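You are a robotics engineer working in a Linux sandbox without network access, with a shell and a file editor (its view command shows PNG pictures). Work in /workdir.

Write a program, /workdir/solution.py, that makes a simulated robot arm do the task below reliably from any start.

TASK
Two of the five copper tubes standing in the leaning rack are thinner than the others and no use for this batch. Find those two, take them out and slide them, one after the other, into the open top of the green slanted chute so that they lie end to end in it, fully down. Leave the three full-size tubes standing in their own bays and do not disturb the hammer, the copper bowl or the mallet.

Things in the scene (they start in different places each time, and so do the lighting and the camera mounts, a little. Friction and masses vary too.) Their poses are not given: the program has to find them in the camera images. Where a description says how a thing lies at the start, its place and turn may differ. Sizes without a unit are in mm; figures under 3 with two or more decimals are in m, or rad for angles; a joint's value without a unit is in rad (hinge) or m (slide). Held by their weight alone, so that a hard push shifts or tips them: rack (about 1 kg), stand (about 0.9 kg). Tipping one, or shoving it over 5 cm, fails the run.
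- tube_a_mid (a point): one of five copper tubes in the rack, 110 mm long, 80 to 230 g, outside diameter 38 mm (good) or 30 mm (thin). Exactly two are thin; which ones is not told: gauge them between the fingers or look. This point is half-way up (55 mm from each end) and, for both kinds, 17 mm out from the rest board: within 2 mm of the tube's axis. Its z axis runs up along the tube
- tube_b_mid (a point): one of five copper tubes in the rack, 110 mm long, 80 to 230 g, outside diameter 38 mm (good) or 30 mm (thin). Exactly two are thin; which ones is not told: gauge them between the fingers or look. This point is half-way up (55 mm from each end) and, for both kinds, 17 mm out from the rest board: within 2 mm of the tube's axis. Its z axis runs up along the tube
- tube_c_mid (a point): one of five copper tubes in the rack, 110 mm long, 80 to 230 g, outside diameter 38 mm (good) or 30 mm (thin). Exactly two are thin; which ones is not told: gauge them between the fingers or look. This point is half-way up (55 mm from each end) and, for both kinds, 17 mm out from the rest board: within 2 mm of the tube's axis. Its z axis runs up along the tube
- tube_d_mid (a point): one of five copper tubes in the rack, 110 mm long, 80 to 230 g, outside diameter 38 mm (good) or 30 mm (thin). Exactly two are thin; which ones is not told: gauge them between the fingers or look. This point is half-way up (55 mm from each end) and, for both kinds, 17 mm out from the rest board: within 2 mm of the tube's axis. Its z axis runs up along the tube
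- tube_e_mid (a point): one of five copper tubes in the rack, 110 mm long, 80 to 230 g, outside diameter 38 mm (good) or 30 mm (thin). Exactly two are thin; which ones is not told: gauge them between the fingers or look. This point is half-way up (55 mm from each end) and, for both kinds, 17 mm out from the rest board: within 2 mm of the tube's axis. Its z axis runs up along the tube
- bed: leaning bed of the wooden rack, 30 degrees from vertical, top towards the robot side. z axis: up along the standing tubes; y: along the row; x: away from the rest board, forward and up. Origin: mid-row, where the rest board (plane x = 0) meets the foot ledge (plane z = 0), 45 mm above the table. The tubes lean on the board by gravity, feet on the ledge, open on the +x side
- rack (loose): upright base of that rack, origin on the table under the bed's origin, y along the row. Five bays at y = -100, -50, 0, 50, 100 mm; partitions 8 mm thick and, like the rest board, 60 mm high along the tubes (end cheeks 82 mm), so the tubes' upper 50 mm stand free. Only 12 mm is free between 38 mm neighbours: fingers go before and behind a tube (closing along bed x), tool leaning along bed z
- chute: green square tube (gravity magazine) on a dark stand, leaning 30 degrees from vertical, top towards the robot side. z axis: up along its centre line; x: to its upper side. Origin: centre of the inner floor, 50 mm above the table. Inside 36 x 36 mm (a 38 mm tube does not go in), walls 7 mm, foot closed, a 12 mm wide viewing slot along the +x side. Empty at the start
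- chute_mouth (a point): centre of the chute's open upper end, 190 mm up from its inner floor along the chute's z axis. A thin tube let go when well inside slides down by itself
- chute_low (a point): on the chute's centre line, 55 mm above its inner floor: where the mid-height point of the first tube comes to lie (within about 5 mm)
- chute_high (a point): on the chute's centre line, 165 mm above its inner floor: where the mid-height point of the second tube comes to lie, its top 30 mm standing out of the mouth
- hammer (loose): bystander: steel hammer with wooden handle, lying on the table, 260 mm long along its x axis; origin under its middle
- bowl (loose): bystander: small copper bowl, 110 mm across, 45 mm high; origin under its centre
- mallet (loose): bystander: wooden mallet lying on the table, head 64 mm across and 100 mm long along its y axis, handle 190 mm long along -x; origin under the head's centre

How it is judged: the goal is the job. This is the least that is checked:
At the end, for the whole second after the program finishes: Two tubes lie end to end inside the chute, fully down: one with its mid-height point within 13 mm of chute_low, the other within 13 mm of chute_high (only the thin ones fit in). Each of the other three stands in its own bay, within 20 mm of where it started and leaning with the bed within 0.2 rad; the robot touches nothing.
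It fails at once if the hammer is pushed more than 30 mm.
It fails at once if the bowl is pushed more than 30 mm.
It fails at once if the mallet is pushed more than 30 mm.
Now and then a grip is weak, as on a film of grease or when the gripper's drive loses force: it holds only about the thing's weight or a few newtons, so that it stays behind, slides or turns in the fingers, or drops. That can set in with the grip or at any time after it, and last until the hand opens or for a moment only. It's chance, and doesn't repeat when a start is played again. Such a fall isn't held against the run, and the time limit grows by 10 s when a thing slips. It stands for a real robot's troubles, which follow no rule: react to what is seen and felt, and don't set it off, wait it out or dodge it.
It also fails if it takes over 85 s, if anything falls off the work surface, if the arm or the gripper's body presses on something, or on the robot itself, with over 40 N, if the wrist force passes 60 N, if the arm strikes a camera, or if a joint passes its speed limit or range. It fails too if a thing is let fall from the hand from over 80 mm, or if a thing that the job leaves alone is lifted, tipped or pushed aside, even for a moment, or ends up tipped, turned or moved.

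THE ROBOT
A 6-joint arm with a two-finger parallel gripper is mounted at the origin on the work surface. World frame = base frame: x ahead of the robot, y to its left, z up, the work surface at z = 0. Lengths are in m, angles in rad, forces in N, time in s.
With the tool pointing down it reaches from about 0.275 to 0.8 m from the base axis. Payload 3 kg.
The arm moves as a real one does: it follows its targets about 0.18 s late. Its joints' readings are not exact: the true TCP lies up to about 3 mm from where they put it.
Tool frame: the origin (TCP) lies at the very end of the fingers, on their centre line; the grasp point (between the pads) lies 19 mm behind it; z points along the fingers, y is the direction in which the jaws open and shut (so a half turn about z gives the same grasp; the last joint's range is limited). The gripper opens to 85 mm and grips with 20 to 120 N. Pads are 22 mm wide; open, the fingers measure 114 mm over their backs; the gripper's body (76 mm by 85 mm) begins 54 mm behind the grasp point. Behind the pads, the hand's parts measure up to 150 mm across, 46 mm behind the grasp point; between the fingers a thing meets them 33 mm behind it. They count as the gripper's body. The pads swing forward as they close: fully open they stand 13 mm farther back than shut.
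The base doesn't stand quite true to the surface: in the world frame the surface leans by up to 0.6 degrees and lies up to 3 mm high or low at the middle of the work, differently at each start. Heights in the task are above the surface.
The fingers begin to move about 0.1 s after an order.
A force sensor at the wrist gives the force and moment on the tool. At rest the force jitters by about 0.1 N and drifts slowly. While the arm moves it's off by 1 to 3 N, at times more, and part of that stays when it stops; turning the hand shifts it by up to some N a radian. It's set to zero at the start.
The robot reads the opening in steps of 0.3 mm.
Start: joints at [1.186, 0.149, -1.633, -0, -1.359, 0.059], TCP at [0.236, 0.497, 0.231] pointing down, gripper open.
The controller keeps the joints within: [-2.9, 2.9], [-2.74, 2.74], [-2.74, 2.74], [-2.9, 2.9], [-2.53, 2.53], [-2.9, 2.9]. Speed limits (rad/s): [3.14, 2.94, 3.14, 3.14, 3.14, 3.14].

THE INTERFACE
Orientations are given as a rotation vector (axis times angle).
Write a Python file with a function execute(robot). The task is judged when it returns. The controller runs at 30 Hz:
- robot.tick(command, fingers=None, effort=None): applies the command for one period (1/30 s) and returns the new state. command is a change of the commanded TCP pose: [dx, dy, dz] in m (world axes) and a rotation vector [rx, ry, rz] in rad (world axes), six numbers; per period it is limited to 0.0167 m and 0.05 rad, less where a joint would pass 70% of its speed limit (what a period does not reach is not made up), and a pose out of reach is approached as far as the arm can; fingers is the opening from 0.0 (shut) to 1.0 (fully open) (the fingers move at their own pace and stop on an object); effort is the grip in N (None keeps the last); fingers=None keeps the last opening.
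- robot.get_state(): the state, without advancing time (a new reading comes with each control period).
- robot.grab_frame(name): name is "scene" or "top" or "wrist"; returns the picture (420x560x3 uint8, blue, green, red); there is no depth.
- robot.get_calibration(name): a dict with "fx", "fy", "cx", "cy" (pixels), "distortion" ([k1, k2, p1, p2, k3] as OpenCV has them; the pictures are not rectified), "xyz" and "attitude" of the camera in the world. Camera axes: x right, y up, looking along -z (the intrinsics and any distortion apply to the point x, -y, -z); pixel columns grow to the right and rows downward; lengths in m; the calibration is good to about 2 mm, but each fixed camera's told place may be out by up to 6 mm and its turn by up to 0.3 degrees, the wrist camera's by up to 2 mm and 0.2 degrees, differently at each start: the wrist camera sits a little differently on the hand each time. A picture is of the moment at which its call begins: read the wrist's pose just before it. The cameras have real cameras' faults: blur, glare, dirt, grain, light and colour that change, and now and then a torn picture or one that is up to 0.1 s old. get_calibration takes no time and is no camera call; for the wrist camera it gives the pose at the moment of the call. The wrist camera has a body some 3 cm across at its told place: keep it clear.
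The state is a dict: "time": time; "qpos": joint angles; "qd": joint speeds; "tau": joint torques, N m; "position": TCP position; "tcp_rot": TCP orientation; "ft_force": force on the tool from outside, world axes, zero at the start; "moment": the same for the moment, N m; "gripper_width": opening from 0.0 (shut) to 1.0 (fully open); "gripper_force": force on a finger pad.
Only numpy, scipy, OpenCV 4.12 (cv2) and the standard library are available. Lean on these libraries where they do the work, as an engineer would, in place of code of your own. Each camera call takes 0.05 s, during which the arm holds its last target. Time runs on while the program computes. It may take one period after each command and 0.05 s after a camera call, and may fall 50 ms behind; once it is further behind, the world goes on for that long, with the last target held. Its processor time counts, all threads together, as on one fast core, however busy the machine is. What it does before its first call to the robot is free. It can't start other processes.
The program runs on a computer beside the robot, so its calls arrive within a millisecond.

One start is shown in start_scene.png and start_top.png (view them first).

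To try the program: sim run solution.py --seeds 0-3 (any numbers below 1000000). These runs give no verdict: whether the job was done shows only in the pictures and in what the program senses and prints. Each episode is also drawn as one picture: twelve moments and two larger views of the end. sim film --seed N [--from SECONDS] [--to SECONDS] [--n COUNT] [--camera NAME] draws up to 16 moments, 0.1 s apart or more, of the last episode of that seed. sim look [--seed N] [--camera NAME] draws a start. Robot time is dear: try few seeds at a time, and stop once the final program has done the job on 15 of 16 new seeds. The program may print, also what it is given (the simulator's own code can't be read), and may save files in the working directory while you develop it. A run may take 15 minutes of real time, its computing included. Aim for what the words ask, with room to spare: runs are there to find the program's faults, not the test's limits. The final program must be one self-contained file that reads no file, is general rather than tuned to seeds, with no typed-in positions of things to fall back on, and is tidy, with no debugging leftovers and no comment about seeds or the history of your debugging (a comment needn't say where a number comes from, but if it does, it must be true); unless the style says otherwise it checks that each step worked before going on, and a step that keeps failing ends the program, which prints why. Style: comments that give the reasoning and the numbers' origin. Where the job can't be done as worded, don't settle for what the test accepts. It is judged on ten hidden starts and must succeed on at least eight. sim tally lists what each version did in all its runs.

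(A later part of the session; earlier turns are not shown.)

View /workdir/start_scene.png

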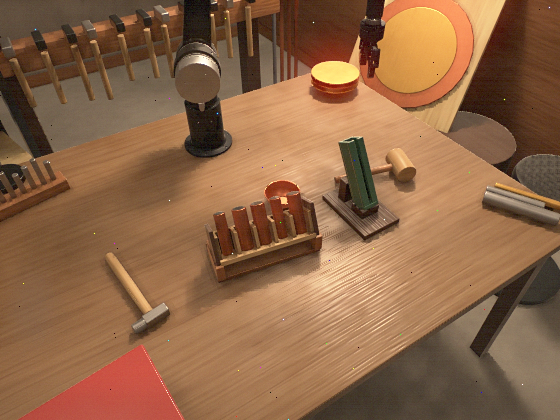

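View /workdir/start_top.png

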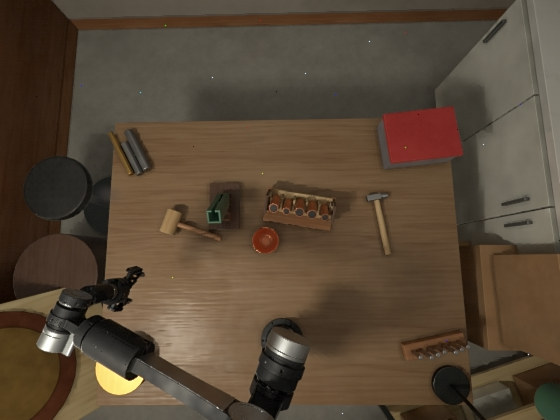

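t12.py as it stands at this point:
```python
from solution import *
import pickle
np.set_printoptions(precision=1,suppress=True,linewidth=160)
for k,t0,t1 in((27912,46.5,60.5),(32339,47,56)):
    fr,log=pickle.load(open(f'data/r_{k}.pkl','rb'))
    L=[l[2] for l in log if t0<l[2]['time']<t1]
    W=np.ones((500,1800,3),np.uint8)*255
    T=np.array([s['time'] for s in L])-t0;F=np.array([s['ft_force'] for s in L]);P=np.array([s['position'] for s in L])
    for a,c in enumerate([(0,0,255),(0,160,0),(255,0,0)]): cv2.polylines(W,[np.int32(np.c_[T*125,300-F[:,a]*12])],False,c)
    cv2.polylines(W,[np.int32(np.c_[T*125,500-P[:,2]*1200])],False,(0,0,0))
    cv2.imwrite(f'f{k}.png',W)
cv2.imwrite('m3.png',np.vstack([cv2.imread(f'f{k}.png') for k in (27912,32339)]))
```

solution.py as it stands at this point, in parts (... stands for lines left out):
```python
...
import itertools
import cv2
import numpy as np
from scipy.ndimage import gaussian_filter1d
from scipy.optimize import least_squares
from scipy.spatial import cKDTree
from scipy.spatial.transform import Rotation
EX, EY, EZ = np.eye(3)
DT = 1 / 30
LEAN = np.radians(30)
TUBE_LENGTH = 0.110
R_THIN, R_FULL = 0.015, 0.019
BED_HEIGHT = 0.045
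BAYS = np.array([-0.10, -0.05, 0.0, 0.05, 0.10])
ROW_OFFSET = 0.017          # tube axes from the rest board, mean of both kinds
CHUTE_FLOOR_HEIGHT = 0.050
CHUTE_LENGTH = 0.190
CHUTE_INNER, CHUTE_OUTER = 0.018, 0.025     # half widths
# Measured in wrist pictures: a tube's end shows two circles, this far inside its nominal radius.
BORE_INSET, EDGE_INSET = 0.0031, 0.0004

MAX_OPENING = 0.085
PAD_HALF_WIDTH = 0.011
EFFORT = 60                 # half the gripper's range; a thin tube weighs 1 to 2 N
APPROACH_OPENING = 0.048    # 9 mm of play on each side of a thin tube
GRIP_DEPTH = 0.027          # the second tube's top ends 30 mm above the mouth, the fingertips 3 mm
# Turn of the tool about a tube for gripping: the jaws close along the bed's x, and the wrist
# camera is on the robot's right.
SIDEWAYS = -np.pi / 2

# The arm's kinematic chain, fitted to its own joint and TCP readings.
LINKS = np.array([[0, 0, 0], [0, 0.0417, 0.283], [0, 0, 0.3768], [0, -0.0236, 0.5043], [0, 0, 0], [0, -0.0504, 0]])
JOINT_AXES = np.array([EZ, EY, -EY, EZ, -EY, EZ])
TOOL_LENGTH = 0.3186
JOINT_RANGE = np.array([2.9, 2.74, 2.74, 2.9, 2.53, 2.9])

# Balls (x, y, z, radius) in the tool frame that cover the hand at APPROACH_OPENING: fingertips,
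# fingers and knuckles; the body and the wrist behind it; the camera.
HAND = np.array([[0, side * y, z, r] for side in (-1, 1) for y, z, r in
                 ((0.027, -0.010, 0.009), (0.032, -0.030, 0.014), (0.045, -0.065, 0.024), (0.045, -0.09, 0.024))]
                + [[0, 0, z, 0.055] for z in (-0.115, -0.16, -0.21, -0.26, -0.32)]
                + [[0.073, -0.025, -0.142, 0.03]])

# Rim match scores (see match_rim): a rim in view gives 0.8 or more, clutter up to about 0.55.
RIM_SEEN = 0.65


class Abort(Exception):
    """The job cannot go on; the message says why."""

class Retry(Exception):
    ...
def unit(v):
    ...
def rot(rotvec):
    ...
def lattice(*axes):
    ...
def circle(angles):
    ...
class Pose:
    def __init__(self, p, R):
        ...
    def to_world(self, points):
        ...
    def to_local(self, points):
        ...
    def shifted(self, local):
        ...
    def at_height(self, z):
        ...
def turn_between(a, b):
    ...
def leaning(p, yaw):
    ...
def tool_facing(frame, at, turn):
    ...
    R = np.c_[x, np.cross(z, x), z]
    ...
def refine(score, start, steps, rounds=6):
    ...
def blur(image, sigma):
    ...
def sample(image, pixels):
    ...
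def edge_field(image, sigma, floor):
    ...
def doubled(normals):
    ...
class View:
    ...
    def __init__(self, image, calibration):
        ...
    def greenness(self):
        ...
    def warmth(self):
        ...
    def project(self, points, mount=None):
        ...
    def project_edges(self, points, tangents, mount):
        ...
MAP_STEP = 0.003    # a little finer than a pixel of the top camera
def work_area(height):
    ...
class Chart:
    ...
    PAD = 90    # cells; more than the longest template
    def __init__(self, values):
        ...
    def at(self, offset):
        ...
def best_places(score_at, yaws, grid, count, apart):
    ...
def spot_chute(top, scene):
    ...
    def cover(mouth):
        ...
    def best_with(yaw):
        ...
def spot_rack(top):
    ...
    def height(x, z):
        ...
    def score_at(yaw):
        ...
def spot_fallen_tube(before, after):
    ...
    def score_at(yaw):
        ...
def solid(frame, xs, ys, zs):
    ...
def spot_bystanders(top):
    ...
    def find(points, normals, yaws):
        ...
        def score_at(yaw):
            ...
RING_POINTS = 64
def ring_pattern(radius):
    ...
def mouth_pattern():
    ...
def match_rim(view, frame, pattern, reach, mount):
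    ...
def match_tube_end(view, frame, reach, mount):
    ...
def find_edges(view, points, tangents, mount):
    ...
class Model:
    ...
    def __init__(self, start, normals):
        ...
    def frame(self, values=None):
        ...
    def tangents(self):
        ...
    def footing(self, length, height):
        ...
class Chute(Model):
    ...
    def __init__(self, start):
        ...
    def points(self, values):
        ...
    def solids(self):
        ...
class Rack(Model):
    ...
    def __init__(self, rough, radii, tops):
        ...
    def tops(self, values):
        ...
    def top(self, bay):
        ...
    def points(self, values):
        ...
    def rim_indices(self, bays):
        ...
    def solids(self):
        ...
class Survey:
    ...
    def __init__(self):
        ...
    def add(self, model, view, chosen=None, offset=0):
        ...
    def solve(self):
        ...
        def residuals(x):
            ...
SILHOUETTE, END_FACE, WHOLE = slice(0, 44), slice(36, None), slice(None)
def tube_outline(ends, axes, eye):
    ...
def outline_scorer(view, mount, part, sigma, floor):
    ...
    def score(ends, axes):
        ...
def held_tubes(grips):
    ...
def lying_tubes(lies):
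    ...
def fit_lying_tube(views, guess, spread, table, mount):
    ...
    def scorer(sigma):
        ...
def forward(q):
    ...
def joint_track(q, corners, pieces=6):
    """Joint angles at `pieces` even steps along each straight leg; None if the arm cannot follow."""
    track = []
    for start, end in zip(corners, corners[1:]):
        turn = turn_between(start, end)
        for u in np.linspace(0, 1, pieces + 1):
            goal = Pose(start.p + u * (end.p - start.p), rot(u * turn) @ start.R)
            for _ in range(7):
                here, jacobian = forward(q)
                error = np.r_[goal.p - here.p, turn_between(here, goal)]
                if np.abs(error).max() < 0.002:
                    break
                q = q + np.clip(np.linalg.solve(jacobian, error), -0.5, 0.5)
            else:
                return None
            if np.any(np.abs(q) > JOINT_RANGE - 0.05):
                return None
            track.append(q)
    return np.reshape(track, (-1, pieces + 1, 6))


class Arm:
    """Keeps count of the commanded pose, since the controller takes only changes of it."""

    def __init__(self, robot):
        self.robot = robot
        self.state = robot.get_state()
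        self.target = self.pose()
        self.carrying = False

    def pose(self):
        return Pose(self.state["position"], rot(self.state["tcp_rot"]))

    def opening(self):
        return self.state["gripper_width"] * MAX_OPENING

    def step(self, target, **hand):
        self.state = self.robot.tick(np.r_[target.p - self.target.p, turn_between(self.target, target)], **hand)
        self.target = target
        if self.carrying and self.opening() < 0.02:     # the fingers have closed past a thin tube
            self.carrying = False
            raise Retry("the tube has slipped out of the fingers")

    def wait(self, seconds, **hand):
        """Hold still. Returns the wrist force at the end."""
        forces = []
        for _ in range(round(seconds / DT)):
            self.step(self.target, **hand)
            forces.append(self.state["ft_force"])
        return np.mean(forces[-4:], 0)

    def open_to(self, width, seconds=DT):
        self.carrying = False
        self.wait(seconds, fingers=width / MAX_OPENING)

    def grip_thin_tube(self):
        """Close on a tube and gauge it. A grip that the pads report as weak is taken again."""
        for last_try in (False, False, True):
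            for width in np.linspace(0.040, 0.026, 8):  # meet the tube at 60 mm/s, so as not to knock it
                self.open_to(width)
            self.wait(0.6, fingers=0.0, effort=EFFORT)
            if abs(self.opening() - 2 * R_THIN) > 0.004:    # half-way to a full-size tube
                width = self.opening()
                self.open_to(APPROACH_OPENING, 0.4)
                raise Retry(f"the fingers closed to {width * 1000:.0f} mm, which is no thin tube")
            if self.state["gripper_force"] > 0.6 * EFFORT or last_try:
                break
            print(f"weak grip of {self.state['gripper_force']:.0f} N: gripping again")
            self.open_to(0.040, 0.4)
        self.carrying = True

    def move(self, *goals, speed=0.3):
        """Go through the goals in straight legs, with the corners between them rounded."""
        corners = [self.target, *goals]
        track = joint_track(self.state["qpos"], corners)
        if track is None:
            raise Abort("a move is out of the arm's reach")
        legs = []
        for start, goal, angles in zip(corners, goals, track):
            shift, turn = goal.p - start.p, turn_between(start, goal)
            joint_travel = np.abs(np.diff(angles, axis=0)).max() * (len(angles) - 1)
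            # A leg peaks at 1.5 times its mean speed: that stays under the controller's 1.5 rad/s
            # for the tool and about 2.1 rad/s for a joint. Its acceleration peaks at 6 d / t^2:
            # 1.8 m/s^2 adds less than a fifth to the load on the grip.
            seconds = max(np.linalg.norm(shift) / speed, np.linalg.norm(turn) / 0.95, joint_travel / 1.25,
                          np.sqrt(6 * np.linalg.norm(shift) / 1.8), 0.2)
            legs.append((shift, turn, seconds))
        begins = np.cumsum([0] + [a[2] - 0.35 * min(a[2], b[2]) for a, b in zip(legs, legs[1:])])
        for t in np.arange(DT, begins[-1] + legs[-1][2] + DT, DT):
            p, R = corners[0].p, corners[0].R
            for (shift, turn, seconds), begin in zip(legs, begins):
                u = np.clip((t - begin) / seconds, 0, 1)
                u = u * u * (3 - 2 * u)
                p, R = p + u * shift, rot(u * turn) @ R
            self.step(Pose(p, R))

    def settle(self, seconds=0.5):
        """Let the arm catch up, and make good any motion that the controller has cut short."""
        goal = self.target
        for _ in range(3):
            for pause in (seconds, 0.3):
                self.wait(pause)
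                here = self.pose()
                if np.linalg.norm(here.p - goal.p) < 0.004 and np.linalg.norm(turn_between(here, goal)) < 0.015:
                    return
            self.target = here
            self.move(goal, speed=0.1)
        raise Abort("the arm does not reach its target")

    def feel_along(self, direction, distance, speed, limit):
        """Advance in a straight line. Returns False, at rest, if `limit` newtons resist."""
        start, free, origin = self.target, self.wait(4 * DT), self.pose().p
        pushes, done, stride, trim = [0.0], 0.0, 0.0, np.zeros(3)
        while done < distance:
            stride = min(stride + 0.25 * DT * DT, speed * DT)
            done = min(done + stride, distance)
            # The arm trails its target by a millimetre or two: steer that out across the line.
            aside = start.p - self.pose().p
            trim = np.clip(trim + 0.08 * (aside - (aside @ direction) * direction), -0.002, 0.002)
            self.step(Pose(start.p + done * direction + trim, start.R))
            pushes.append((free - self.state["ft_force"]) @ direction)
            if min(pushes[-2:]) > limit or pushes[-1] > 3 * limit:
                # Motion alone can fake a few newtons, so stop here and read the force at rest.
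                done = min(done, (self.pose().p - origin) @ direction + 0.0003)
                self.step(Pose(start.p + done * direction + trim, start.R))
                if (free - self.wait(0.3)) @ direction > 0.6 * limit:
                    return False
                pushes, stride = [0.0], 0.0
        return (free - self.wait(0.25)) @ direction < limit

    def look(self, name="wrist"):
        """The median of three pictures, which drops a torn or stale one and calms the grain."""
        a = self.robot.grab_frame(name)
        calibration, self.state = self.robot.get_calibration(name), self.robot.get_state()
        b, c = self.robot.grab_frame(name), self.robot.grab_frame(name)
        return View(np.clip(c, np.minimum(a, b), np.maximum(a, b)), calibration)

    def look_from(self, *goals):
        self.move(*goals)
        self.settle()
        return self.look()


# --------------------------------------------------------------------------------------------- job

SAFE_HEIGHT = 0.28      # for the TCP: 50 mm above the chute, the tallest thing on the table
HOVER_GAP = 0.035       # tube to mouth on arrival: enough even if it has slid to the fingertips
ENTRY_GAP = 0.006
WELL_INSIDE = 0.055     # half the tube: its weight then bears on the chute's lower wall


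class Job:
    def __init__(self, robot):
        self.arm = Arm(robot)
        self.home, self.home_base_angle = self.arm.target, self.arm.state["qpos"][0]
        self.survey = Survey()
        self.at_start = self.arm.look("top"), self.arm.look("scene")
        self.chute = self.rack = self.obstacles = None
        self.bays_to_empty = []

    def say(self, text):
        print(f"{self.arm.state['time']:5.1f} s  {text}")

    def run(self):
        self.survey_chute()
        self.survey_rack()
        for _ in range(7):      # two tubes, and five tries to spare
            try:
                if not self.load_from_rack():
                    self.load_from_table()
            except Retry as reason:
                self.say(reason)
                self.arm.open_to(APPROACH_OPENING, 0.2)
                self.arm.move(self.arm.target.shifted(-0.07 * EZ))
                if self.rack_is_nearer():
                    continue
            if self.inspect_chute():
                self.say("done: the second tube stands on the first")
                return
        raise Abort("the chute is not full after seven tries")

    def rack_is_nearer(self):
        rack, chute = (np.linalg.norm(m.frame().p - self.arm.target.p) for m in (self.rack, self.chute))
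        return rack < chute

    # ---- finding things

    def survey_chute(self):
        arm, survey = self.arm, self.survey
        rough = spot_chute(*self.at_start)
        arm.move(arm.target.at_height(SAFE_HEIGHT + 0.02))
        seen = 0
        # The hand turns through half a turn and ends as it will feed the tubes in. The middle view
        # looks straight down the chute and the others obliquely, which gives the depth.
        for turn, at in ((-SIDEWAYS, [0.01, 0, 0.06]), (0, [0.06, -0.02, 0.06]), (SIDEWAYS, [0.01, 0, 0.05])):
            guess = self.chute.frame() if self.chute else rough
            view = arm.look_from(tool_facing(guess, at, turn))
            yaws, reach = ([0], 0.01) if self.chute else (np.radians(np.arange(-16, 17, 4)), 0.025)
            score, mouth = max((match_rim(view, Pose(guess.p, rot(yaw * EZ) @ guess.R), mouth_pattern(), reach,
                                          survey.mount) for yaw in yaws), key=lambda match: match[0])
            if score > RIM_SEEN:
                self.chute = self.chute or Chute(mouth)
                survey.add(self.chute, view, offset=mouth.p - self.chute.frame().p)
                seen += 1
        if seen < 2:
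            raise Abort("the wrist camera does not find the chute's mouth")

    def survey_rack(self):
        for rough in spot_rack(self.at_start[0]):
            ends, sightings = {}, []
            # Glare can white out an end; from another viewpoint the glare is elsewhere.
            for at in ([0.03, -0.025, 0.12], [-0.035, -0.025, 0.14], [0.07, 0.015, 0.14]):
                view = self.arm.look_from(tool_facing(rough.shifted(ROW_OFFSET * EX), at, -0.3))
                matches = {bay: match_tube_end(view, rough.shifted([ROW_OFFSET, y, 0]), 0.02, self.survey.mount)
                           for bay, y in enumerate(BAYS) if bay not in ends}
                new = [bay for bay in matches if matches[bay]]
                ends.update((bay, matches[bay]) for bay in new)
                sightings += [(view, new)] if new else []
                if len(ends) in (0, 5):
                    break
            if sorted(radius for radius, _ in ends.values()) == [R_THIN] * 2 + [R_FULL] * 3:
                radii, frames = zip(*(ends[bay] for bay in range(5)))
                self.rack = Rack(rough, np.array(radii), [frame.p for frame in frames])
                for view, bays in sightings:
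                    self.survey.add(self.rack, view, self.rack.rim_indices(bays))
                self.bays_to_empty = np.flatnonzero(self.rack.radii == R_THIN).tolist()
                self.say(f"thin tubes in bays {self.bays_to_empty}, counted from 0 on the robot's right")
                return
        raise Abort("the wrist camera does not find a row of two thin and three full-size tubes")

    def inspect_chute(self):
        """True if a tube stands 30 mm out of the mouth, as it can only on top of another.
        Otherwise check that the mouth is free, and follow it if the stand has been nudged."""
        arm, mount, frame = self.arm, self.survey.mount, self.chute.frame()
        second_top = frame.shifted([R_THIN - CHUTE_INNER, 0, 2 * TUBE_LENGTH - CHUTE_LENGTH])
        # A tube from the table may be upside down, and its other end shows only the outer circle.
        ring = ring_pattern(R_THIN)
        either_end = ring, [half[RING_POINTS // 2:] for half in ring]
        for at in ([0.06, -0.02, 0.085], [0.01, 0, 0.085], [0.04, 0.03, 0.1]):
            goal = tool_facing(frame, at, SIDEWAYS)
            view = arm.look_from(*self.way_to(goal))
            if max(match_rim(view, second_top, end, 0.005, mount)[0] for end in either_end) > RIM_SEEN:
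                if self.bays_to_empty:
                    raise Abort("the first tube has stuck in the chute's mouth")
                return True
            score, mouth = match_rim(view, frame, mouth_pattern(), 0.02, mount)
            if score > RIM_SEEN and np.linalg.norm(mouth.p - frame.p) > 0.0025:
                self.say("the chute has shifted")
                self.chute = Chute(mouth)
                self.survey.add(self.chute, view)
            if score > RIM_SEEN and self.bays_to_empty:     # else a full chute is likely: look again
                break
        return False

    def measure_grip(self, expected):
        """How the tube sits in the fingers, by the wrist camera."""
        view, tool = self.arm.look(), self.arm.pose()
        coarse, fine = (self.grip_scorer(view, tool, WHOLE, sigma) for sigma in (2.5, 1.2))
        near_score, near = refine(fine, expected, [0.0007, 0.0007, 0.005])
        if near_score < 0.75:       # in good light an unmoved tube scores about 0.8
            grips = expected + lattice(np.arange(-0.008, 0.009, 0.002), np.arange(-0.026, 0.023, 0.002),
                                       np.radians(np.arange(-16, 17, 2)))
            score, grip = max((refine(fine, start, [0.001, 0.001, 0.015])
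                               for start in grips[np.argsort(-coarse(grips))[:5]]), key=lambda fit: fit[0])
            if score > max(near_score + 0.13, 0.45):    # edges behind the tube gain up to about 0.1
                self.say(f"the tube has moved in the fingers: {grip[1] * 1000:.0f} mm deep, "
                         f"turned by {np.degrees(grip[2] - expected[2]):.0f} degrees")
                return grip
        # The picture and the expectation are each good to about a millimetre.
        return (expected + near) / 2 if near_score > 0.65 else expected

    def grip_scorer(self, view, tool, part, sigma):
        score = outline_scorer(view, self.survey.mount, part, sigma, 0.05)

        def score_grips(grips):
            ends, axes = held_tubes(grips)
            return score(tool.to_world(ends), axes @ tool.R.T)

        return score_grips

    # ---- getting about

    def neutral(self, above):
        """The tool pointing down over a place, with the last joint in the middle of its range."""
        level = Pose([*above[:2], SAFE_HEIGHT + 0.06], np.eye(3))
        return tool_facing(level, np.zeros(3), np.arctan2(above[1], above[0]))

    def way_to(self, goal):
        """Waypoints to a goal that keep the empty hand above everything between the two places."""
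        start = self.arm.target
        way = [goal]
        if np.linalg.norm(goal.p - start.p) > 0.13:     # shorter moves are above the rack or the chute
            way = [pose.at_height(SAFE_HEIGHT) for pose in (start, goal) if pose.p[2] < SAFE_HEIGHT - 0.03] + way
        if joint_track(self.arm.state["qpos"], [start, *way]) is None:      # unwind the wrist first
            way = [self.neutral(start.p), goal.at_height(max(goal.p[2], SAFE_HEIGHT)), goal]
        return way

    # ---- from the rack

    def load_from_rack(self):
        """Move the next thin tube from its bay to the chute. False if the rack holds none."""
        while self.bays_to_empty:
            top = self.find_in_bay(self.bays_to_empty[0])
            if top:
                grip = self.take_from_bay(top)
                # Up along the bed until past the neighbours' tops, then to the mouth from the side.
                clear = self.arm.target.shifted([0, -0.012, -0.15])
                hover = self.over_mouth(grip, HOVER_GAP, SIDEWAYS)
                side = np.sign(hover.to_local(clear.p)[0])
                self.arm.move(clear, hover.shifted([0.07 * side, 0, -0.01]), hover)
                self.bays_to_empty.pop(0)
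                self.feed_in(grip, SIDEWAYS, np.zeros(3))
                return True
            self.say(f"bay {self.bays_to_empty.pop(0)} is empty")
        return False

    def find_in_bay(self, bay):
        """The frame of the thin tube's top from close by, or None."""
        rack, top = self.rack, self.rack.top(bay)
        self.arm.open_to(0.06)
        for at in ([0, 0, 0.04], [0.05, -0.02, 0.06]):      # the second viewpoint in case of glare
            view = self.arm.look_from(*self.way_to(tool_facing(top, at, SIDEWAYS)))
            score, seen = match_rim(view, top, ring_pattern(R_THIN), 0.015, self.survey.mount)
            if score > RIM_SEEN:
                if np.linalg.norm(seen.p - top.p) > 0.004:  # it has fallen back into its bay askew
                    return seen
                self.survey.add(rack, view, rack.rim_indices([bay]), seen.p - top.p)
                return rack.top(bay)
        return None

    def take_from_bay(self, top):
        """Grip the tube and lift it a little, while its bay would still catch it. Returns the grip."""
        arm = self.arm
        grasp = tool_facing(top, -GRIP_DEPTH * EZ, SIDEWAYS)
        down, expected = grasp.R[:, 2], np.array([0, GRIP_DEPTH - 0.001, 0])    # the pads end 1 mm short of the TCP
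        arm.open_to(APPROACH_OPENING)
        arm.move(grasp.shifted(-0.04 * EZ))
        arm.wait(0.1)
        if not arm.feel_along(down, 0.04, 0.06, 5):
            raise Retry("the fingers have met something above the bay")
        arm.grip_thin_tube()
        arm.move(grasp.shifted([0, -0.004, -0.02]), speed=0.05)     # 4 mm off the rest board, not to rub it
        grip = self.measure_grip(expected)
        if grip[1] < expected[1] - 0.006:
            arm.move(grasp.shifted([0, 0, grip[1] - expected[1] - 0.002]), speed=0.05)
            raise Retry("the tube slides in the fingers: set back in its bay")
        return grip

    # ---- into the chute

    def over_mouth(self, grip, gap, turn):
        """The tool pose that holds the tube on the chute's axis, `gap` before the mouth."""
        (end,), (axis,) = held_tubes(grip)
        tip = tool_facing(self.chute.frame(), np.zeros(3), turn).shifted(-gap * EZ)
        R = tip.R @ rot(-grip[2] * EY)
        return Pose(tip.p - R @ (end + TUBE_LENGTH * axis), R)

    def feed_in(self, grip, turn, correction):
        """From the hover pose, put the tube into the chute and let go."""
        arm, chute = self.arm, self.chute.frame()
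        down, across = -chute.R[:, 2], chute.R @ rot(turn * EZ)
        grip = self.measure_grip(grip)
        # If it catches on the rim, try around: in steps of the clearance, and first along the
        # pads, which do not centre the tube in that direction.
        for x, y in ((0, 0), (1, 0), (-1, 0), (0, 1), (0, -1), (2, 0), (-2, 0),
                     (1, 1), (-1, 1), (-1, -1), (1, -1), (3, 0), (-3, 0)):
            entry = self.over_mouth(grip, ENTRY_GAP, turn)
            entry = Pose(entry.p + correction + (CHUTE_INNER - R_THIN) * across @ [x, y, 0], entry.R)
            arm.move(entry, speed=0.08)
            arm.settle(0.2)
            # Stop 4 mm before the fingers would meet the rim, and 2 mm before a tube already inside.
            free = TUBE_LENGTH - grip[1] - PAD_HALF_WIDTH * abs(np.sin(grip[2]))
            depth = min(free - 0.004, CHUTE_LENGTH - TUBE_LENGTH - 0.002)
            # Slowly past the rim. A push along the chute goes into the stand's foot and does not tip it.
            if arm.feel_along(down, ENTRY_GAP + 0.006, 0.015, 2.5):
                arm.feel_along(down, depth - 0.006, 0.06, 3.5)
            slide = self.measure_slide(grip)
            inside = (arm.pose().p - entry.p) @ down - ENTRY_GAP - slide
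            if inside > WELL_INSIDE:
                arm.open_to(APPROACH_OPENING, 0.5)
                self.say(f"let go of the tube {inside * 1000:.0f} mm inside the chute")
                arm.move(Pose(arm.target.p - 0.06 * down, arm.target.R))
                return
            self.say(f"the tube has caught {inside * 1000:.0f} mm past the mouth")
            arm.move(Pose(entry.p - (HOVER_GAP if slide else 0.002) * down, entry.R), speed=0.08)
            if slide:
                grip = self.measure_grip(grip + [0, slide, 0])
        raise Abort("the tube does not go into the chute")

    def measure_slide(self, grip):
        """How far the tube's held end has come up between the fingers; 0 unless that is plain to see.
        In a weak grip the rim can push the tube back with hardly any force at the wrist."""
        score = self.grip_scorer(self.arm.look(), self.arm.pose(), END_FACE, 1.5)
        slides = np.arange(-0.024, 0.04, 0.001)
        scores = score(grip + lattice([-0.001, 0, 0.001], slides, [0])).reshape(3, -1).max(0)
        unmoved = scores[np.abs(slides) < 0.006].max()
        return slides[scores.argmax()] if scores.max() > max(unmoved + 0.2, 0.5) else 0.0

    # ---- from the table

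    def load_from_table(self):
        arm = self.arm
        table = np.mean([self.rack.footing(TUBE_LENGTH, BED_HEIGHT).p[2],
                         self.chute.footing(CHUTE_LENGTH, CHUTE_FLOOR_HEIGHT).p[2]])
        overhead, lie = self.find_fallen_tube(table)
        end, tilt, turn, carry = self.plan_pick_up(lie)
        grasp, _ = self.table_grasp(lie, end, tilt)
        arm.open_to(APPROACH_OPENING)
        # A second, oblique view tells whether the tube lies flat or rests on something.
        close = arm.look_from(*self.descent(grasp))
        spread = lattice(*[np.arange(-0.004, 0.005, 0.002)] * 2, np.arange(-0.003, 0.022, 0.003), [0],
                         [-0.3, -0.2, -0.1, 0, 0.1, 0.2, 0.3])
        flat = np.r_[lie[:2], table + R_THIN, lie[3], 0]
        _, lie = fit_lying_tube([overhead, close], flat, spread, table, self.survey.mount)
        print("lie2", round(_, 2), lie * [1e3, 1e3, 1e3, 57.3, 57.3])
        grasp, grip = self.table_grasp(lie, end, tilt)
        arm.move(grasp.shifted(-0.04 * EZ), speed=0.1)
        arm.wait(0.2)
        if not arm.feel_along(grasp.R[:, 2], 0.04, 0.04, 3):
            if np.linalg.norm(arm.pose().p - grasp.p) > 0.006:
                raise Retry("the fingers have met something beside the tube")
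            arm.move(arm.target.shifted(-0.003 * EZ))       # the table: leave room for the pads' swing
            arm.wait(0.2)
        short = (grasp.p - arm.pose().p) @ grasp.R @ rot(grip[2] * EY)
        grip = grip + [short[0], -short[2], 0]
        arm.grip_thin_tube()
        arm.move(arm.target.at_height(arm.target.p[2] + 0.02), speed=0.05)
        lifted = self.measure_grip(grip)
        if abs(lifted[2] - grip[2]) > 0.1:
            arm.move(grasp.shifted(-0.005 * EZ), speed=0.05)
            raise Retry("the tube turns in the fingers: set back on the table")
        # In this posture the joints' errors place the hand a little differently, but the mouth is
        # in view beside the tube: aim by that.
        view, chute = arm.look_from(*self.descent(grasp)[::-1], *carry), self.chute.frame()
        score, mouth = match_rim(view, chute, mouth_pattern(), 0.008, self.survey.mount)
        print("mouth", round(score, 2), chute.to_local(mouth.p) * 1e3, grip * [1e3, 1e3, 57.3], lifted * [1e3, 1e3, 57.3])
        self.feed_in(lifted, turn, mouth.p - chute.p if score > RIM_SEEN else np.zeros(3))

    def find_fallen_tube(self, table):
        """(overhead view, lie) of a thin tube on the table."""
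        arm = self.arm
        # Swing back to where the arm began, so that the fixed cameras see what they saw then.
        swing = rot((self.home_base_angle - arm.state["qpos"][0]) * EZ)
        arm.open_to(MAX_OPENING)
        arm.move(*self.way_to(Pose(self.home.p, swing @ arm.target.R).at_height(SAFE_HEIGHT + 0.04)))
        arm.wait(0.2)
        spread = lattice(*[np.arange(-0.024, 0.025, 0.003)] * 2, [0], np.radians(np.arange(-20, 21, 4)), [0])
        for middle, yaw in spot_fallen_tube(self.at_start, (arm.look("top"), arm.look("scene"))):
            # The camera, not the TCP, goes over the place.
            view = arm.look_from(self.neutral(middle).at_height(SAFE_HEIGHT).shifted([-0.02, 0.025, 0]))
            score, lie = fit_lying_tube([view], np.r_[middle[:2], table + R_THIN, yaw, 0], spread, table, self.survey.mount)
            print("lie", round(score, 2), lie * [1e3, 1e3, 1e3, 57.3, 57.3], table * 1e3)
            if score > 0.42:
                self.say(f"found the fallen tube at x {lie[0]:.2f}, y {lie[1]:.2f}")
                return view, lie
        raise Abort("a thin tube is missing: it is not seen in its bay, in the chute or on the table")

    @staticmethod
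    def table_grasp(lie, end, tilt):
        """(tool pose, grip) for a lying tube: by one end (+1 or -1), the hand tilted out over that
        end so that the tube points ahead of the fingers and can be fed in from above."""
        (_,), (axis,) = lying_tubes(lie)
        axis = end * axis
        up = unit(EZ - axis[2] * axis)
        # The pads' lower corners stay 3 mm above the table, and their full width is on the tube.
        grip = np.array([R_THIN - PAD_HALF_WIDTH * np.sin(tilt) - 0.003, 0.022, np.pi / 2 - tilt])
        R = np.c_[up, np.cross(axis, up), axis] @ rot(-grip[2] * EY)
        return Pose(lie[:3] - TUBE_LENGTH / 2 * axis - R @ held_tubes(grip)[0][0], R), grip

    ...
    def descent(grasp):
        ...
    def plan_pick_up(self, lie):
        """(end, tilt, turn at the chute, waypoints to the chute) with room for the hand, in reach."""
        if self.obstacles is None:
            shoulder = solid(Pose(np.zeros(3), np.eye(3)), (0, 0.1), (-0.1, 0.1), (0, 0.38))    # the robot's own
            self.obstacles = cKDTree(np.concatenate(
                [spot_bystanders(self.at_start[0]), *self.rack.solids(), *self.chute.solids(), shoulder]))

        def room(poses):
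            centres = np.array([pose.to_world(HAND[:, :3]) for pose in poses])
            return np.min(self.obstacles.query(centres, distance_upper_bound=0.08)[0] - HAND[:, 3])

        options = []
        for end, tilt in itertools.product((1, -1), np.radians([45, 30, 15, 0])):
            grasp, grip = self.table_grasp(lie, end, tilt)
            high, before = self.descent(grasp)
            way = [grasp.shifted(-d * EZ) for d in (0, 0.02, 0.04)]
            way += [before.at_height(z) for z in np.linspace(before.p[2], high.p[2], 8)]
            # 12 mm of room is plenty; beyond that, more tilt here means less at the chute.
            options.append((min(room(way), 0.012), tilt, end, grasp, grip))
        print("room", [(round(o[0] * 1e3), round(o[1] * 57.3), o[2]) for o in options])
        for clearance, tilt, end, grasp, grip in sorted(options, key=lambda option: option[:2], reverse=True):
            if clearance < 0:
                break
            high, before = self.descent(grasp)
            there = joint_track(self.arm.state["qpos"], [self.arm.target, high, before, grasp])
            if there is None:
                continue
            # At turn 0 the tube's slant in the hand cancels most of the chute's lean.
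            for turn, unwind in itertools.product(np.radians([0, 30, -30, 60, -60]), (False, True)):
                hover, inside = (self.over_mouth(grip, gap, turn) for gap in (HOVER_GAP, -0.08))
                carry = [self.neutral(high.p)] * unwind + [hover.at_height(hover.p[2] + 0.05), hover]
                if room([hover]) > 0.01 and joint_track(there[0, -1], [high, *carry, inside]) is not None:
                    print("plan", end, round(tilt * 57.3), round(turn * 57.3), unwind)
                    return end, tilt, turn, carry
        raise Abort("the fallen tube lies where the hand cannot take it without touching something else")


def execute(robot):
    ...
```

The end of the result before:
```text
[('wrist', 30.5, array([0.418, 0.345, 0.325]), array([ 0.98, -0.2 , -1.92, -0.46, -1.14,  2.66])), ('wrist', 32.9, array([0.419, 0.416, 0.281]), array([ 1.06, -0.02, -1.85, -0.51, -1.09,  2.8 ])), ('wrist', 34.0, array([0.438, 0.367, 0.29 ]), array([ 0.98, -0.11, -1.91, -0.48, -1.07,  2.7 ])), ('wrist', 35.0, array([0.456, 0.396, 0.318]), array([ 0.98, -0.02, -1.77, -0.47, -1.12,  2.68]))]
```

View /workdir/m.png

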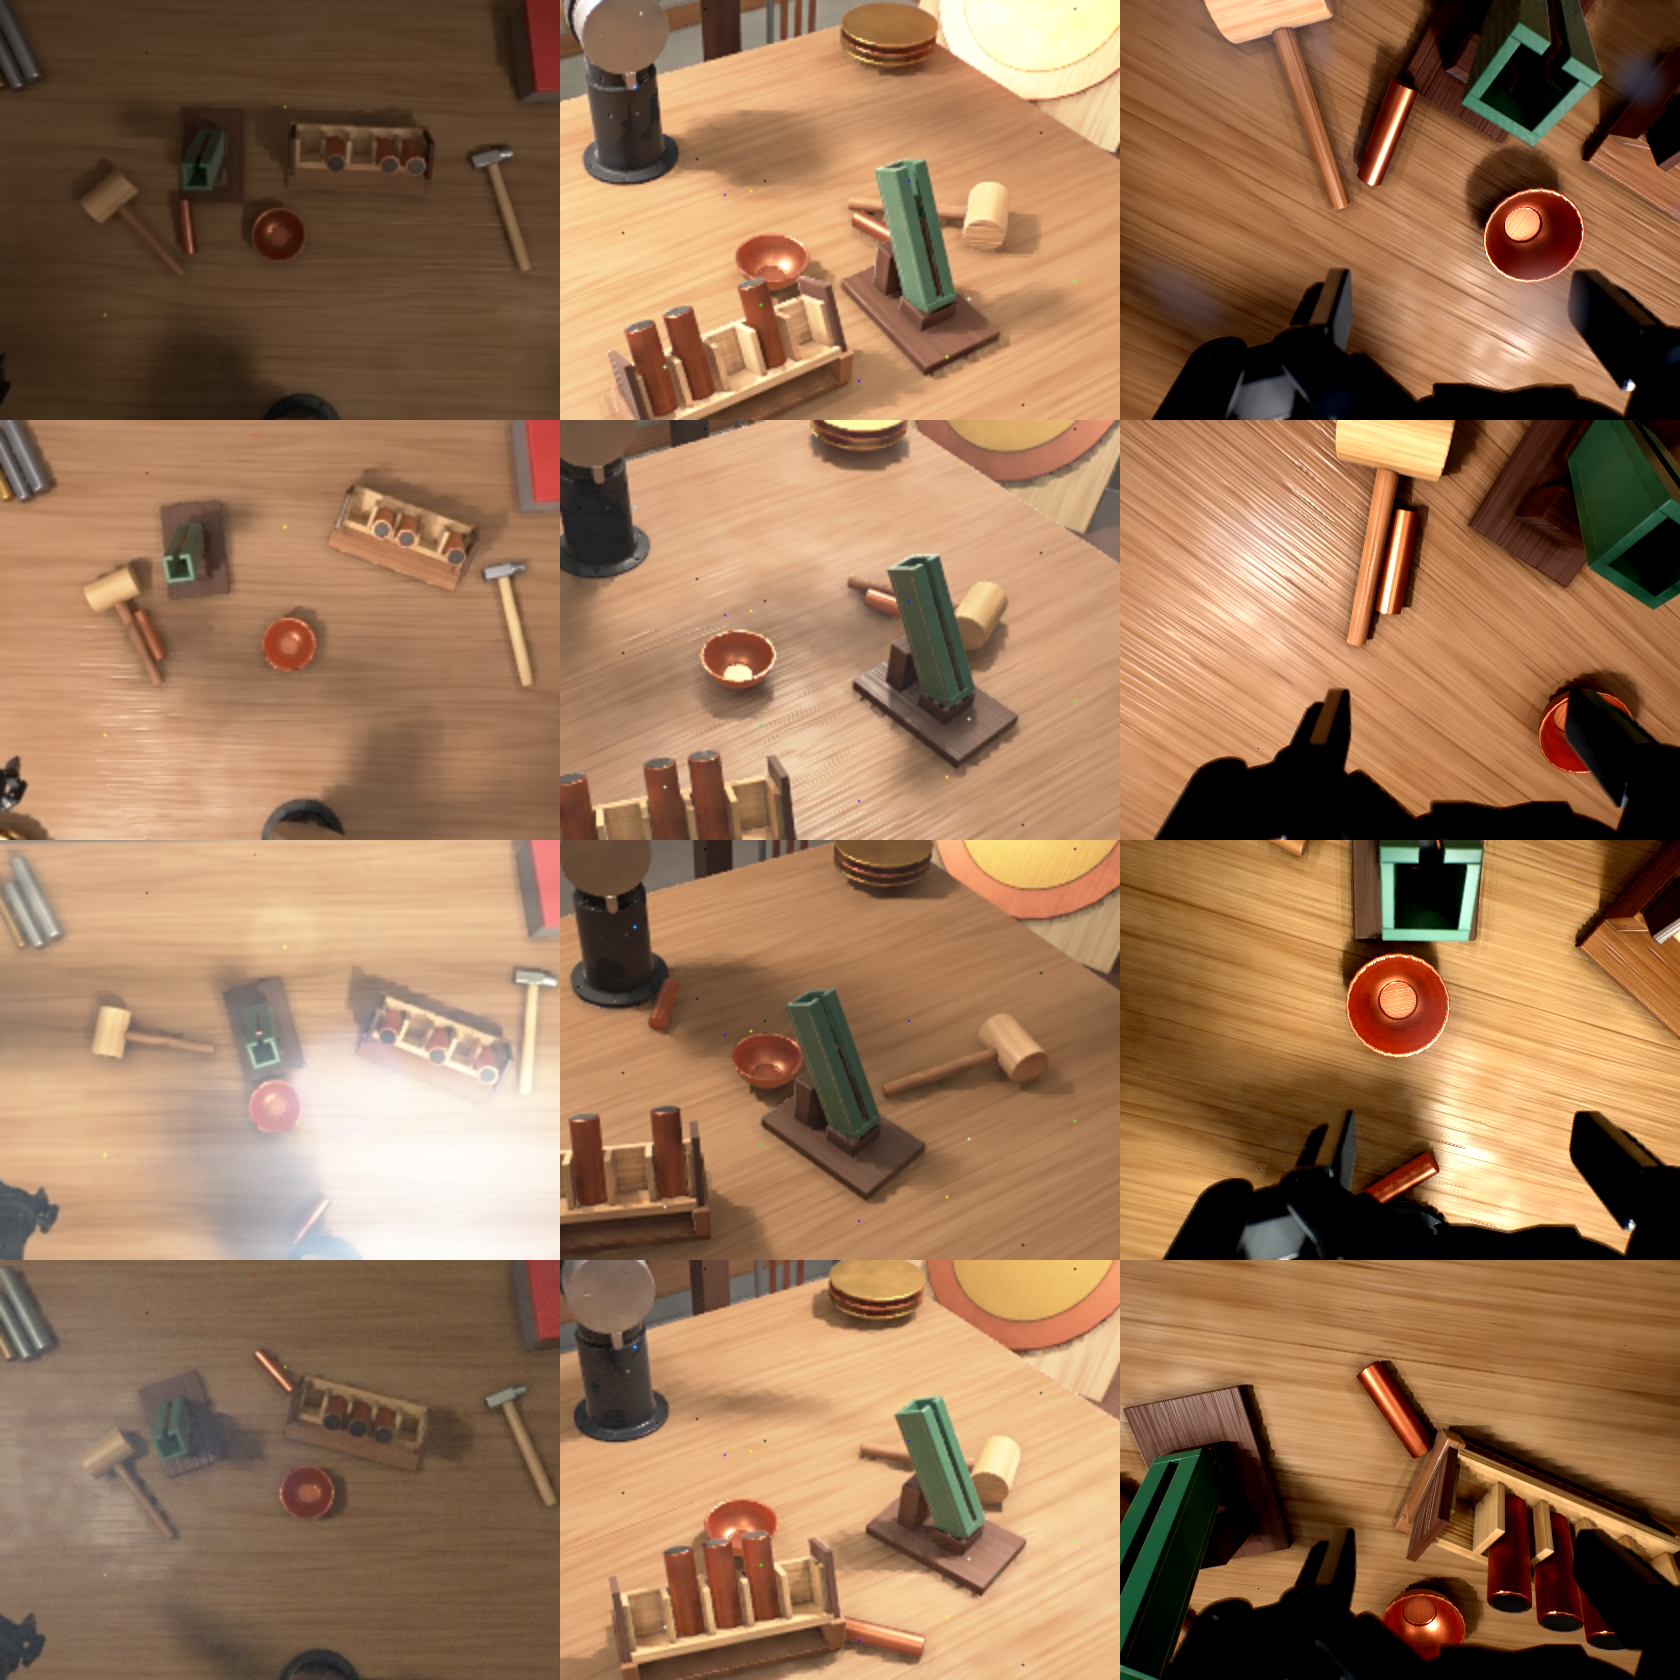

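```bash
cd /workdir; python3 - <<'E'
import pickle,numpy as np
for k,t0,t1 in((65982,15.8,21),(16910,28.8,30.4),(9663,30,31.5)):
    fr,log=pickle.load(open(f'data/r_{k}.pkl','rb'))
    print(k,[(round(l[2]['time'],1),round(l[2]['gripper_force']),int(l[2]['position'][2]*1e3)) for l in log if t0<l[2]['time']<t1][::3])
E
python3 - <<'E'
s=open('/workdir/solution.py').read()
def rep(a,b):
    global s
    assert s.count(a)==1,(s.count(a),a)
    s=s.replace(a,b)
# --- turn at the chute
rep('''        self.chute = self.rack = self.obstacles = None
''','''        self.chute = self.feed_turn = self.rack = self.obstacles = None
''')
rep('''        seen = 0
        # The hand turns through half a turn and ends as it will feed the tubes in. The middle view
        # looks straight down the chute and the others obliquely, which gives the depth.
        for turn, at in ((-SIDEWAYS, [0.01, 0, 0.06]), (0, [0.06, -0.02, 0.06]), (SIDEWAYS, [0.01, 0, 0.05])):
''','''        self.feed_turn = self.choose_feed_turn(rough)
        seen = 0
        # The hand turns through half a turn and ends as it will feed the tubes in. The middle view
        # looks straight down the chute and the others obliquely, which gives the depth.
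        for turned, at in ((np.pi, [0.01, 0, 0.06]), (np.pi / 2, [0.06, -0.02, 0.06]), (0, [0.01, 0, 0.05])):
''')
rep("view = arm.look_from(tool_facing(guess, at, turn))","view = arm.look_from(tool_facing(guess, at, self.feed_turn + turned))")
rep('''    def survey_rack(self):''','''    def choose_feed_turn(self, mouth):
        """The hand's turn about the chute's axis: as at the rack, where the tube's weight bears on
        a pad and cannot swing it, unless that brings the last joint within 0.4 rad of its limit."""
        ahead = tool_facing(mouth, 0.06 * EZ, 0)
        for turn in np.arange(SIDEWAYS, 0, 0.2):
            track = joint_track(self.arm.state["qpos"], [self.arm.target, ahead, tool_facing(mouth, 0.06 * EZ, turn)])
            if track is not None and abs(track[-1, -1, 5]) < JOINT_RANGE[5] - 0.4:
                return turn
        raise Abort("the chute is out of the arm's reach")

    def survey_rack(self):''')
rep("goal = tool_facing(frame, at, SIDEWAYS)\n            view = arm.look_from(*self.way_to(goal))","view = arm.look_from(*self.way_to(tool_facing(frame, at, self.feed_turn)))")
rep('''                hover = self.over_mouth(grip, HOVER_GAP, SIDEWAYS)
                side = np.sign(hover.to_local(clear.p)[0])
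                self.arm.move(clear, hover.shifted([0.07 * side, 0, -0.01]), hover)
''','''                hover, chute = self.over_mouth(grip, HOVER_GAP, self.feed_turn), self.chute.frame()
                beside = Pose(hover.p + chute.R @ [0, 0.07 * np.sign(chute.to_local(clear.p)[1]), 0.01], hover.R)
                self.arm.move(clear, beside, hover)
''')
rep("self.feed_in(grip, SIDEWAYS, np.zeros(3))","self.feed_in(grip, self.feed_turn, np.zeros(3))")
# --- table pick
a=s.index("# Balls (x, y, z");b=s.index("# Rim match scores")
s=s[:a]+'''# Balls (x, y, z, radius) in the tool frame that cover the hand at NARROW_OPENING: the pads and
# knuckles on both sides; the body and the wrist behind it; the camera.
HAND = np.array([[sx * x, sy * y, z, r] for sx in (-1, 1) for sy in (-1, 1) for x, y, z, r in
                 ((0.006, 0.023, -0.007, 0.005), (0.006, 0.024, -0.018, 0.006), (0.005, 0.026, -0.032, 0.009),
                  (0.004, 0.030, -0.047, 0.014), (0, 0.042, -0.068, 0.024), (0, 0.042, -0.09, 0.024))]
                + [[0, 0, z, 0.055] for z in (-0.115, -0.16, -0.21, -0.26, -0.32)]
                + [[0.073, -0.025, -0.142, 0.03]])

'''+s[b:]
rep('''GRIP_DEPTH = 0.027 ''','''NARROW_OPENING = 0.040      # for a tube on the table, which may lie close to something
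GRIP_DEPTH = 0.027 ''')
rep('''np.linspace(0.040, 0.026, 8):  # meet''','''np.linspace(NARROW_OPENING, 0.026, 8):     # meet''')
rep('''                self.open_to(APPROACH_OPENING, 0.4)
                raise Retry(f"the fingers closed to {width * 1000:.0f} mm, which is no thin tube")''','''                raise Retry(f"the fingers closed to {self.opening() * 1000:.0f} mm, which is no thin tube")''')
rep('''                width = self.opening()
''','')
rep("self.open_to(0.040, 0.4)","self.open_to(NARROW_OPENING, 0.4)")
rep("self.arm.open_to(APPROACH_OPENING, 0.2)","self.arm.open_to(max(NARROW_OPENING, self.arm.opening() + 0.01), 0.4)")
rep('''        end, tilt, turn, carry = self.plan_pick_up(lie)
        grasp, _ = self.table_grasp(lie, end, tilt)
        arm.open_to(APPROACH_OPENING)
''','''        choice, turn, carry = self.plan_pick_up(lie)
        grasp, _ = self.table_grasp(lie, *choice)
        arm.open_to(NARROW_OPENING)
''')
rep("grasp, grip = self.table_grasp(lie, end, tilt)\n        arm.move(grasp.shifted(-0.04 * EZ), speed=0.1)","grasp, grip = self.table_grasp(lie, *choice)\n        arm.move(grasp.shifted(-0.04 * EZ), speed=0.1)")
rep("def table_grasp(lie, end, tilt):","def table_grasp(lie, end, depth, tilt):")
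rep('''        """(tool pose, grip) for a lying tube: by one end (+1 or -1), the hand tilted out over that
        end so that the tube points ahead of the fingers and can be fed in from above."""''','''        """(tool pose, grip) for a lying tube: `depth` from one end (+1 or -1), the hand tilted out
        over that end so that the tube points ahead of the fingers and can be fed in from above."""''')
rep('''        # The pads' lower corners stay 3 mm above the table, and their full width is on the tube.
        grip = np.array([R_THIN - PAD_HALF_WIDTH * np.sin(tilt) - 0.003, 0.022, np.pi / 2 - tilt])''','''        # The pads' lower corners stay 3 mm above the table.
        grip = np.array([R_THIN - PAD_HALF_WIDTH * np.sin(tilt) - 0.003, depth, np.pi / 2 - tilt])''')
a=s.index("        options = []\n        for end, tilt");b=s.index("            high, before = self.descent(grasp)\n            there")
s=s[:a]+'''        def merit(choice):
            grasp, _ = self.table_grasp(lie, *choice)
            high, before = self.descent(grasp)
            way = [grasp.shifted(-d * EZ) for d in (0, 0.015, 0.03, 0.045)]
            way += [before.at_height(z) for z in np.linspace(before.p[2], high.p[2], 8)]
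            # 12 mm of room is plenty; beyond that, more tilt here means less at the chute.
            return min(room(way), 0.012), choice[2], -choice[1]

        # At the first depth the pads' whole width is on the tube; the second still lets it well inside.
        choices = itertools.product((1, -1), (0.022, 0.036), np.radians([45, 30, 15, 0]))
        ranked = sorted(((merit(choice), choice) for choice in choices), reverse=True)
        print("room", [round(m[0] * 1e3) for m, _ in ranked])
        for (clearance, *_), choice in ranked:
            if clearance < 0:
                break
            grasp, grip = self.table_grasp(lie, *choice)
'''+s[b:]
rep('''                    print("plan", end, round(tilt * 57.3), round(turn * 57.3), unwind)
                    return end, tilt, turn, carry''','''                    print("plan", choice, round(turn * 57.3), unwind)
                    return choice, turn, carry''')
rep('"""(end, tilt, turn at the chute, waypoints to the chute) with','"""(choice of grasp, turn at the chute, waypoints to the chute) with')
rep('''            # The camera, not the TCP, goes over the place.
''','''            if np.hypot(*middle[:2]) < 0.25:    # too near the base for the arm
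                continue
            # The camera, not the TCP, goes over the place.
''')
rep("it is not seen in its bay, in the chute or on the table","it is not seen in its bay, in the chute or in reach on the table")
open('/workdir/solution.py','w').write(s)
E
cat solution.py rec.py inj.py > dev.py; sim run dev.py --seeds 8;  sim run dev.py --seeds 12;  sim run dev.py --seeds 14-17
```

```text
65982 [(15.8, 59, 126), (15.9, 59, 126), (16.0, 59, 126), (16.1, 59, 126), (16.2, 31, 131), (16.5, 19, 145), (16.6, 19, 145), (16.7, 19, 151), (16.8, 19, 166), (16.9, 19, 190), (17.0, 19, 215), (17.1, 19, 239), (17.2, 19, 263), (17.3, 19, 284), (17.4, 19, 298), (17.5, 19, 305), (17.6, 19, 313), (17.7, 19, 316), (17.8, 19, 323), (17.9, 19, 328), (18.0, 19, 328), (18.1, 19, 326), (18.3, 19, 321), (18.4, 19, 320), (18.5, 19, 318), (18.6, 19, 313), (18.7, 19, 303), (18.8, 19, 297), (18.9, 19, 295), (19.0, 19, 295), (19.1, 19, 295), (19.2, 19, 294), (19.3, 19, 293), (19.4, 19, 291), (19.5, 19, 290), (19.6, 19, 288), (19.7, 19, 287), (19.8, 19, 286), (19.9, 19, 284), (20.0, 19, 284), (20.1, 19, 284), (20.2, 19, 284), (20.3, 19, 284), (20.4, 19, 284), (20.5, 19, 281), (20.6, 19, 276), (20.7, 19, 271), (20.8, 19, 266), (20.9, 19, 261)]
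16910 [(28.9, 59, 146), (29.0, 59, 146), (29.1, 13, 151), (29.2, 62, 165), (29.3, 62, 188), (29.4, 62, 216), (29.5, 62, 243), (29.6, 62, 268), (29.7, 62, 287), (29.8, 62, 301), (29.9, 62, 312), (30.0, 62, 320), (30.1, 62, 327), (30.2, 62, 330), (30.3, 62, 329)]
9663 [(30.0, 0, 126), (30.1, 0, 126), (30.2, 0, 126), (30.3, 0, 126), (30.4, 59, 126), (30.5, 59, 126), (30.6, 11, 126), (30.7, 8, 126), (30.8, 8, 126), (30.9, 8, 126), (31.0, 0, 126), (31.1, 0, 126), (31.2, 0, 126), (31.3, 0, 126), (31.4, 0, 126)]
seed 8: ran (41.63 s, 1.56 s of it while the program computed)
  peaks (forces smoothed over 0.04 s; joint_speed as a share of its limit): {'wrist_N': 9.34, 'joint_speed': 0.56}
  printed:
    key 65982 (2, 2.4, 0.35)
     10.4 s  thin tubes in bays [2, 4], counted from 0 on the robot's right
     22.1 s  let go of the tube 78 mm inside the chute
    INJECT 30.2 [449.3  87.3 310.1]
     31.0 s  the tube has slipped out of the fingers
    lie 0.71 [393.7 295.1  16.   43.3   0. ] 0.9398900046930712
     39.9 s  found the fallen tube at x 0.39, y 0.30
    room [-3, -3, -4, -4, -4, -5, -5, -6, -6, -7, -7, -8, -8, -9, -25, -26]
    stopped: the fallen tube lies where the hand cannot take it without touching something else
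seed 8 drawn, picture: /workdir/pics/film_28_8.png
1 run
seed 12: ran (41.46 s, 1.99 s of it while the program computed)
  peaks (forces smoothed over 0.04 s; joint_speed as a share of its limit): {'wrist_N': 15.41, 'joint_speed': 0.56}
  printed:
    key 16910 (2, 2.96, 0.35)
      9.6 s  thin tubes in bays [2, 4], counted from 0 on the robot's right
     21.4 s  let go of the tube 78 mm inside the chute
    INJECT 30.2 [419.6 354.1 320.5]
     30.8 s  the tube has slipped out of the fingers
    lie 0.58 [438.5 414.   17.2  89.    0. ] 2.1714268435418864
     39.4 s  found the fallen tube at x 0.44, y 0.41
    room [-7, -7, -10, -14, -14, -17, -18, -19, -20, -21, -27, -28, -30, -32, -33, -34]
    stopped: the fallen tube lies where the hand cannot take it without touching something else
seed 12 drawn, picture: /workdir/pics/film_29_12.png
1 run
seed 14: ran (61.28 s, 2.77 s of it while the program computed)
  peaks (forces smoothed over 0.04 s; joint_speed as a share of its limit): {'wrist_N': 7.05, 'joint_speed': 0.57}
  printed:
    key 68636 (1, 2.94, 0.35)
     10.8 s  thin tubes in bays [1, 4], counted from 0 on the robot's right
    INJECT 18.2 [477.5 -29.6 326.4]
     19.0 s  the tube has slipped out of the fingers
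     32.6 s  let go of the tube 78 mm inside the chute
     35.2 s  the chute has shifted
    lie 0.27 [317.6  72.4  17.8 123.4   0. ] 2.7621289568522664
    lie 0.68 [560.  -74.8  17.8 142.4   0. ] 2.7621289568522664
     42.3 s  found the fallen tube at x 0.56, y -0.07
    room [12, 12, 12, 12, 12, 12, 10, 7, -16, -23, -24, -28, -29, -33, -37, -37]
    plan (-1, 0.022, np.float64(0.5235987755982988)) 0 False
    lie2 0.68 [559.7 -74.4  16.8 142.5   0. ]
    mouth 0.71 [ 2.5 -0.  -0. ] [ 6.2 21.4 60. ] [ 6.2 21.4 60. ]
     56.6 s  let go of the tube 74 mm inside the chute
     59.9 s  done: the second tube stands on the first
seed 15: stopped at 85.00 s: out of time (85.0 s, 2.28 s of it while the program computed)
  peaks (forces smoothed over 0.04 s; joint_speed as a share of its limit): {'wrist_N': 19.65, 'joint_speed': 0.57}
  printed:
    key 67676 (2, 2.91, 0.35)
     10.5 s  thin tubes in bays [2, 3], counted from 0 on the robot's right
     22.1 s  let go of the tube 78 mm inside the chute
    INJECT 30.7 [492.8  42.5 322. ]
     31.3 s  the tube has slipped out of the fingers
    lie 0.71 [ 422.8 -102.8   15.    67.9    0. ] 0.048378861463319045
     40.4 s  found the fallen tube at x 0.42, y -0.10
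    room [12, 12, 12, 12, 12, 12, 12, 12, 12, 12, 12, 12, 7, -1, -30, -33]
    plan (1, 0.022, np.float64(0.7853981633974483)) 0 False
    lie2 0.54 [ 421.6 -100.7    9.    68.7    0. ]
    mouth 0.9 [ 2.5 -0.5 -0. ] [ 4.  21.8 45. ] [ 4.  21.8 45. ]
     53.7 s  the tube has caught 3 mm past the mouth
     55.8 s  the tube has caught 4 mm past the mouth
     57.8 s  the tube has caught 5 mm past the mouth
     60.5 s  the tube has caught 8 mm past the mouth
     63.2 s  the tube has caught 8 mm past the mouth
     66.0 s  the tube has caught 13 mm past the mouth
     68.9 s  the tube has caught 13 mm past the mouth
     71.8 s  the tube has caught 17 mm past the mouth
     77.5 s  let go of the tube 76 mm inside the chute
seed 16: ran (57.54 s, 2.99 s of it while the program computed)
  peaks (forces smoothed over 0.04 s; joint_speed as a share of its limit): {'wrist_N': 30.62, 'joint_speed': 0.58}
  printed:
    key 31551 (1, 2.89, 0.35)
      9.9 s  thin tubes in bays [1, 2], counted from 0 on the robot's right
    INJECT 17.1 [364.4 197.4 326.8]
     17.8 s  the tube has slipped out of the fingers
     31.9 s  let go of the tube 78 mm inside the chute
     34.5 s  the chute has shifted
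     35.6 s  the chute has shifted
    lie 0.68 [358.4 331.3  20.6  67.    0. ] 5.5839223235781485
     40.1 s  found the fallen tube at x 0.36, y 0.33
    room [1, -1, -1, -2, -3, -4, -7, -9, -12, -12, -16, -20, -21, -21, -23, -26]
    plan (1, 0.036, np.float64(0.2617993877991494)) 0 False
    lie2 0.69 [357.9 331.5  20.4  67.7   0. ]
     44.7 s  the fingers have met something beside the tube
    lie 0.66 [353.8 334.1  21.   63.7   0. ] 5.5839223235781485
     55.8 s  found the fallen tube at x 0.35, y 0.33
    room [-4, -5, -6, -7, -7, -8, -9, -9, -11, -12, -12, -18, -19, -21, -22, -22]
    stopped: the fallen tube lies where the hand cannot take it without touching something else
seed 17: ran (73.95 s, 2.63 s of it while the program computed)
  peaks (forces smoothed over 0.04 s; joint_speed as a share of its limit): {'wrist_N': 19.44, 'joint_speed': 0.56}
  printed:
    key 68381 (2, 3.02, 0.35)
     10.8 s  thin tubes in bays [0, 4], counted from 0 on the robot's right
     23.3 s  let go of the tube 78 mm inside the chute
    INJECT 32.1 [390.7 108.2 326.1]
     32.7 s  the tube has slipped out of the fingers
    lie 0.25 [278.  157.8  18.4  83.8   0. ] 3.003401176073381
    lie 0.67 [747.2  45.4  19.6  97.9   0. ] 3.003401176073381
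     43.5 s  found the fallen tube at x 0.75, y 0.05
    room [12, 12, 12, 12, 12, 12, 12, 12, 12, 12, 12, 12, 12, 12, 12, 12]
    plan (1, 0.022, np.float64(0.7853981633974483)) 0 False
    lie2 0.59 [746.4  44.9  17.4  98.2   0. ]
    [force drop] 50.0 27
    weak grip of 22 N: gripping again
    mouth 0.04 [ 5.5 -1.   0. ] [ 2.9 23.  45. ] [ 2.9 23.  45. ]
     56.6 s  the tube has moved in the fingers: 27 mm deep, turned by -6 degrees
     61.5 s  let go of the tube 72 mm inside the chute
    lie 0.24 [276.7 157.7  18.   83.    0. ] 3.003401176073381
    lie 0.7 [335.7  74.2  17.9  21.4   0. ] 3.003401176073381
     72.5 s  found the fallen tube at x 0.34, y 0.07
    room [3, -2, -2, -4, -5, -5, -14, -26, -27, -40, -52, -53, -53, -53, -54, -54]
    stopped: the fallen tube lies where the hand cannot take it without touching something else
seed 14 drawn, picture: /workdir/pics/film_33_14.png
seed 15 drawn, picture: /workdir/pics/film_33_15.png
seed 16 drawn, picture: /workdir/pics/film_33_16.png
seed 17 drawn, picture: /workdir/pics/film_33_17.png
4 run
```

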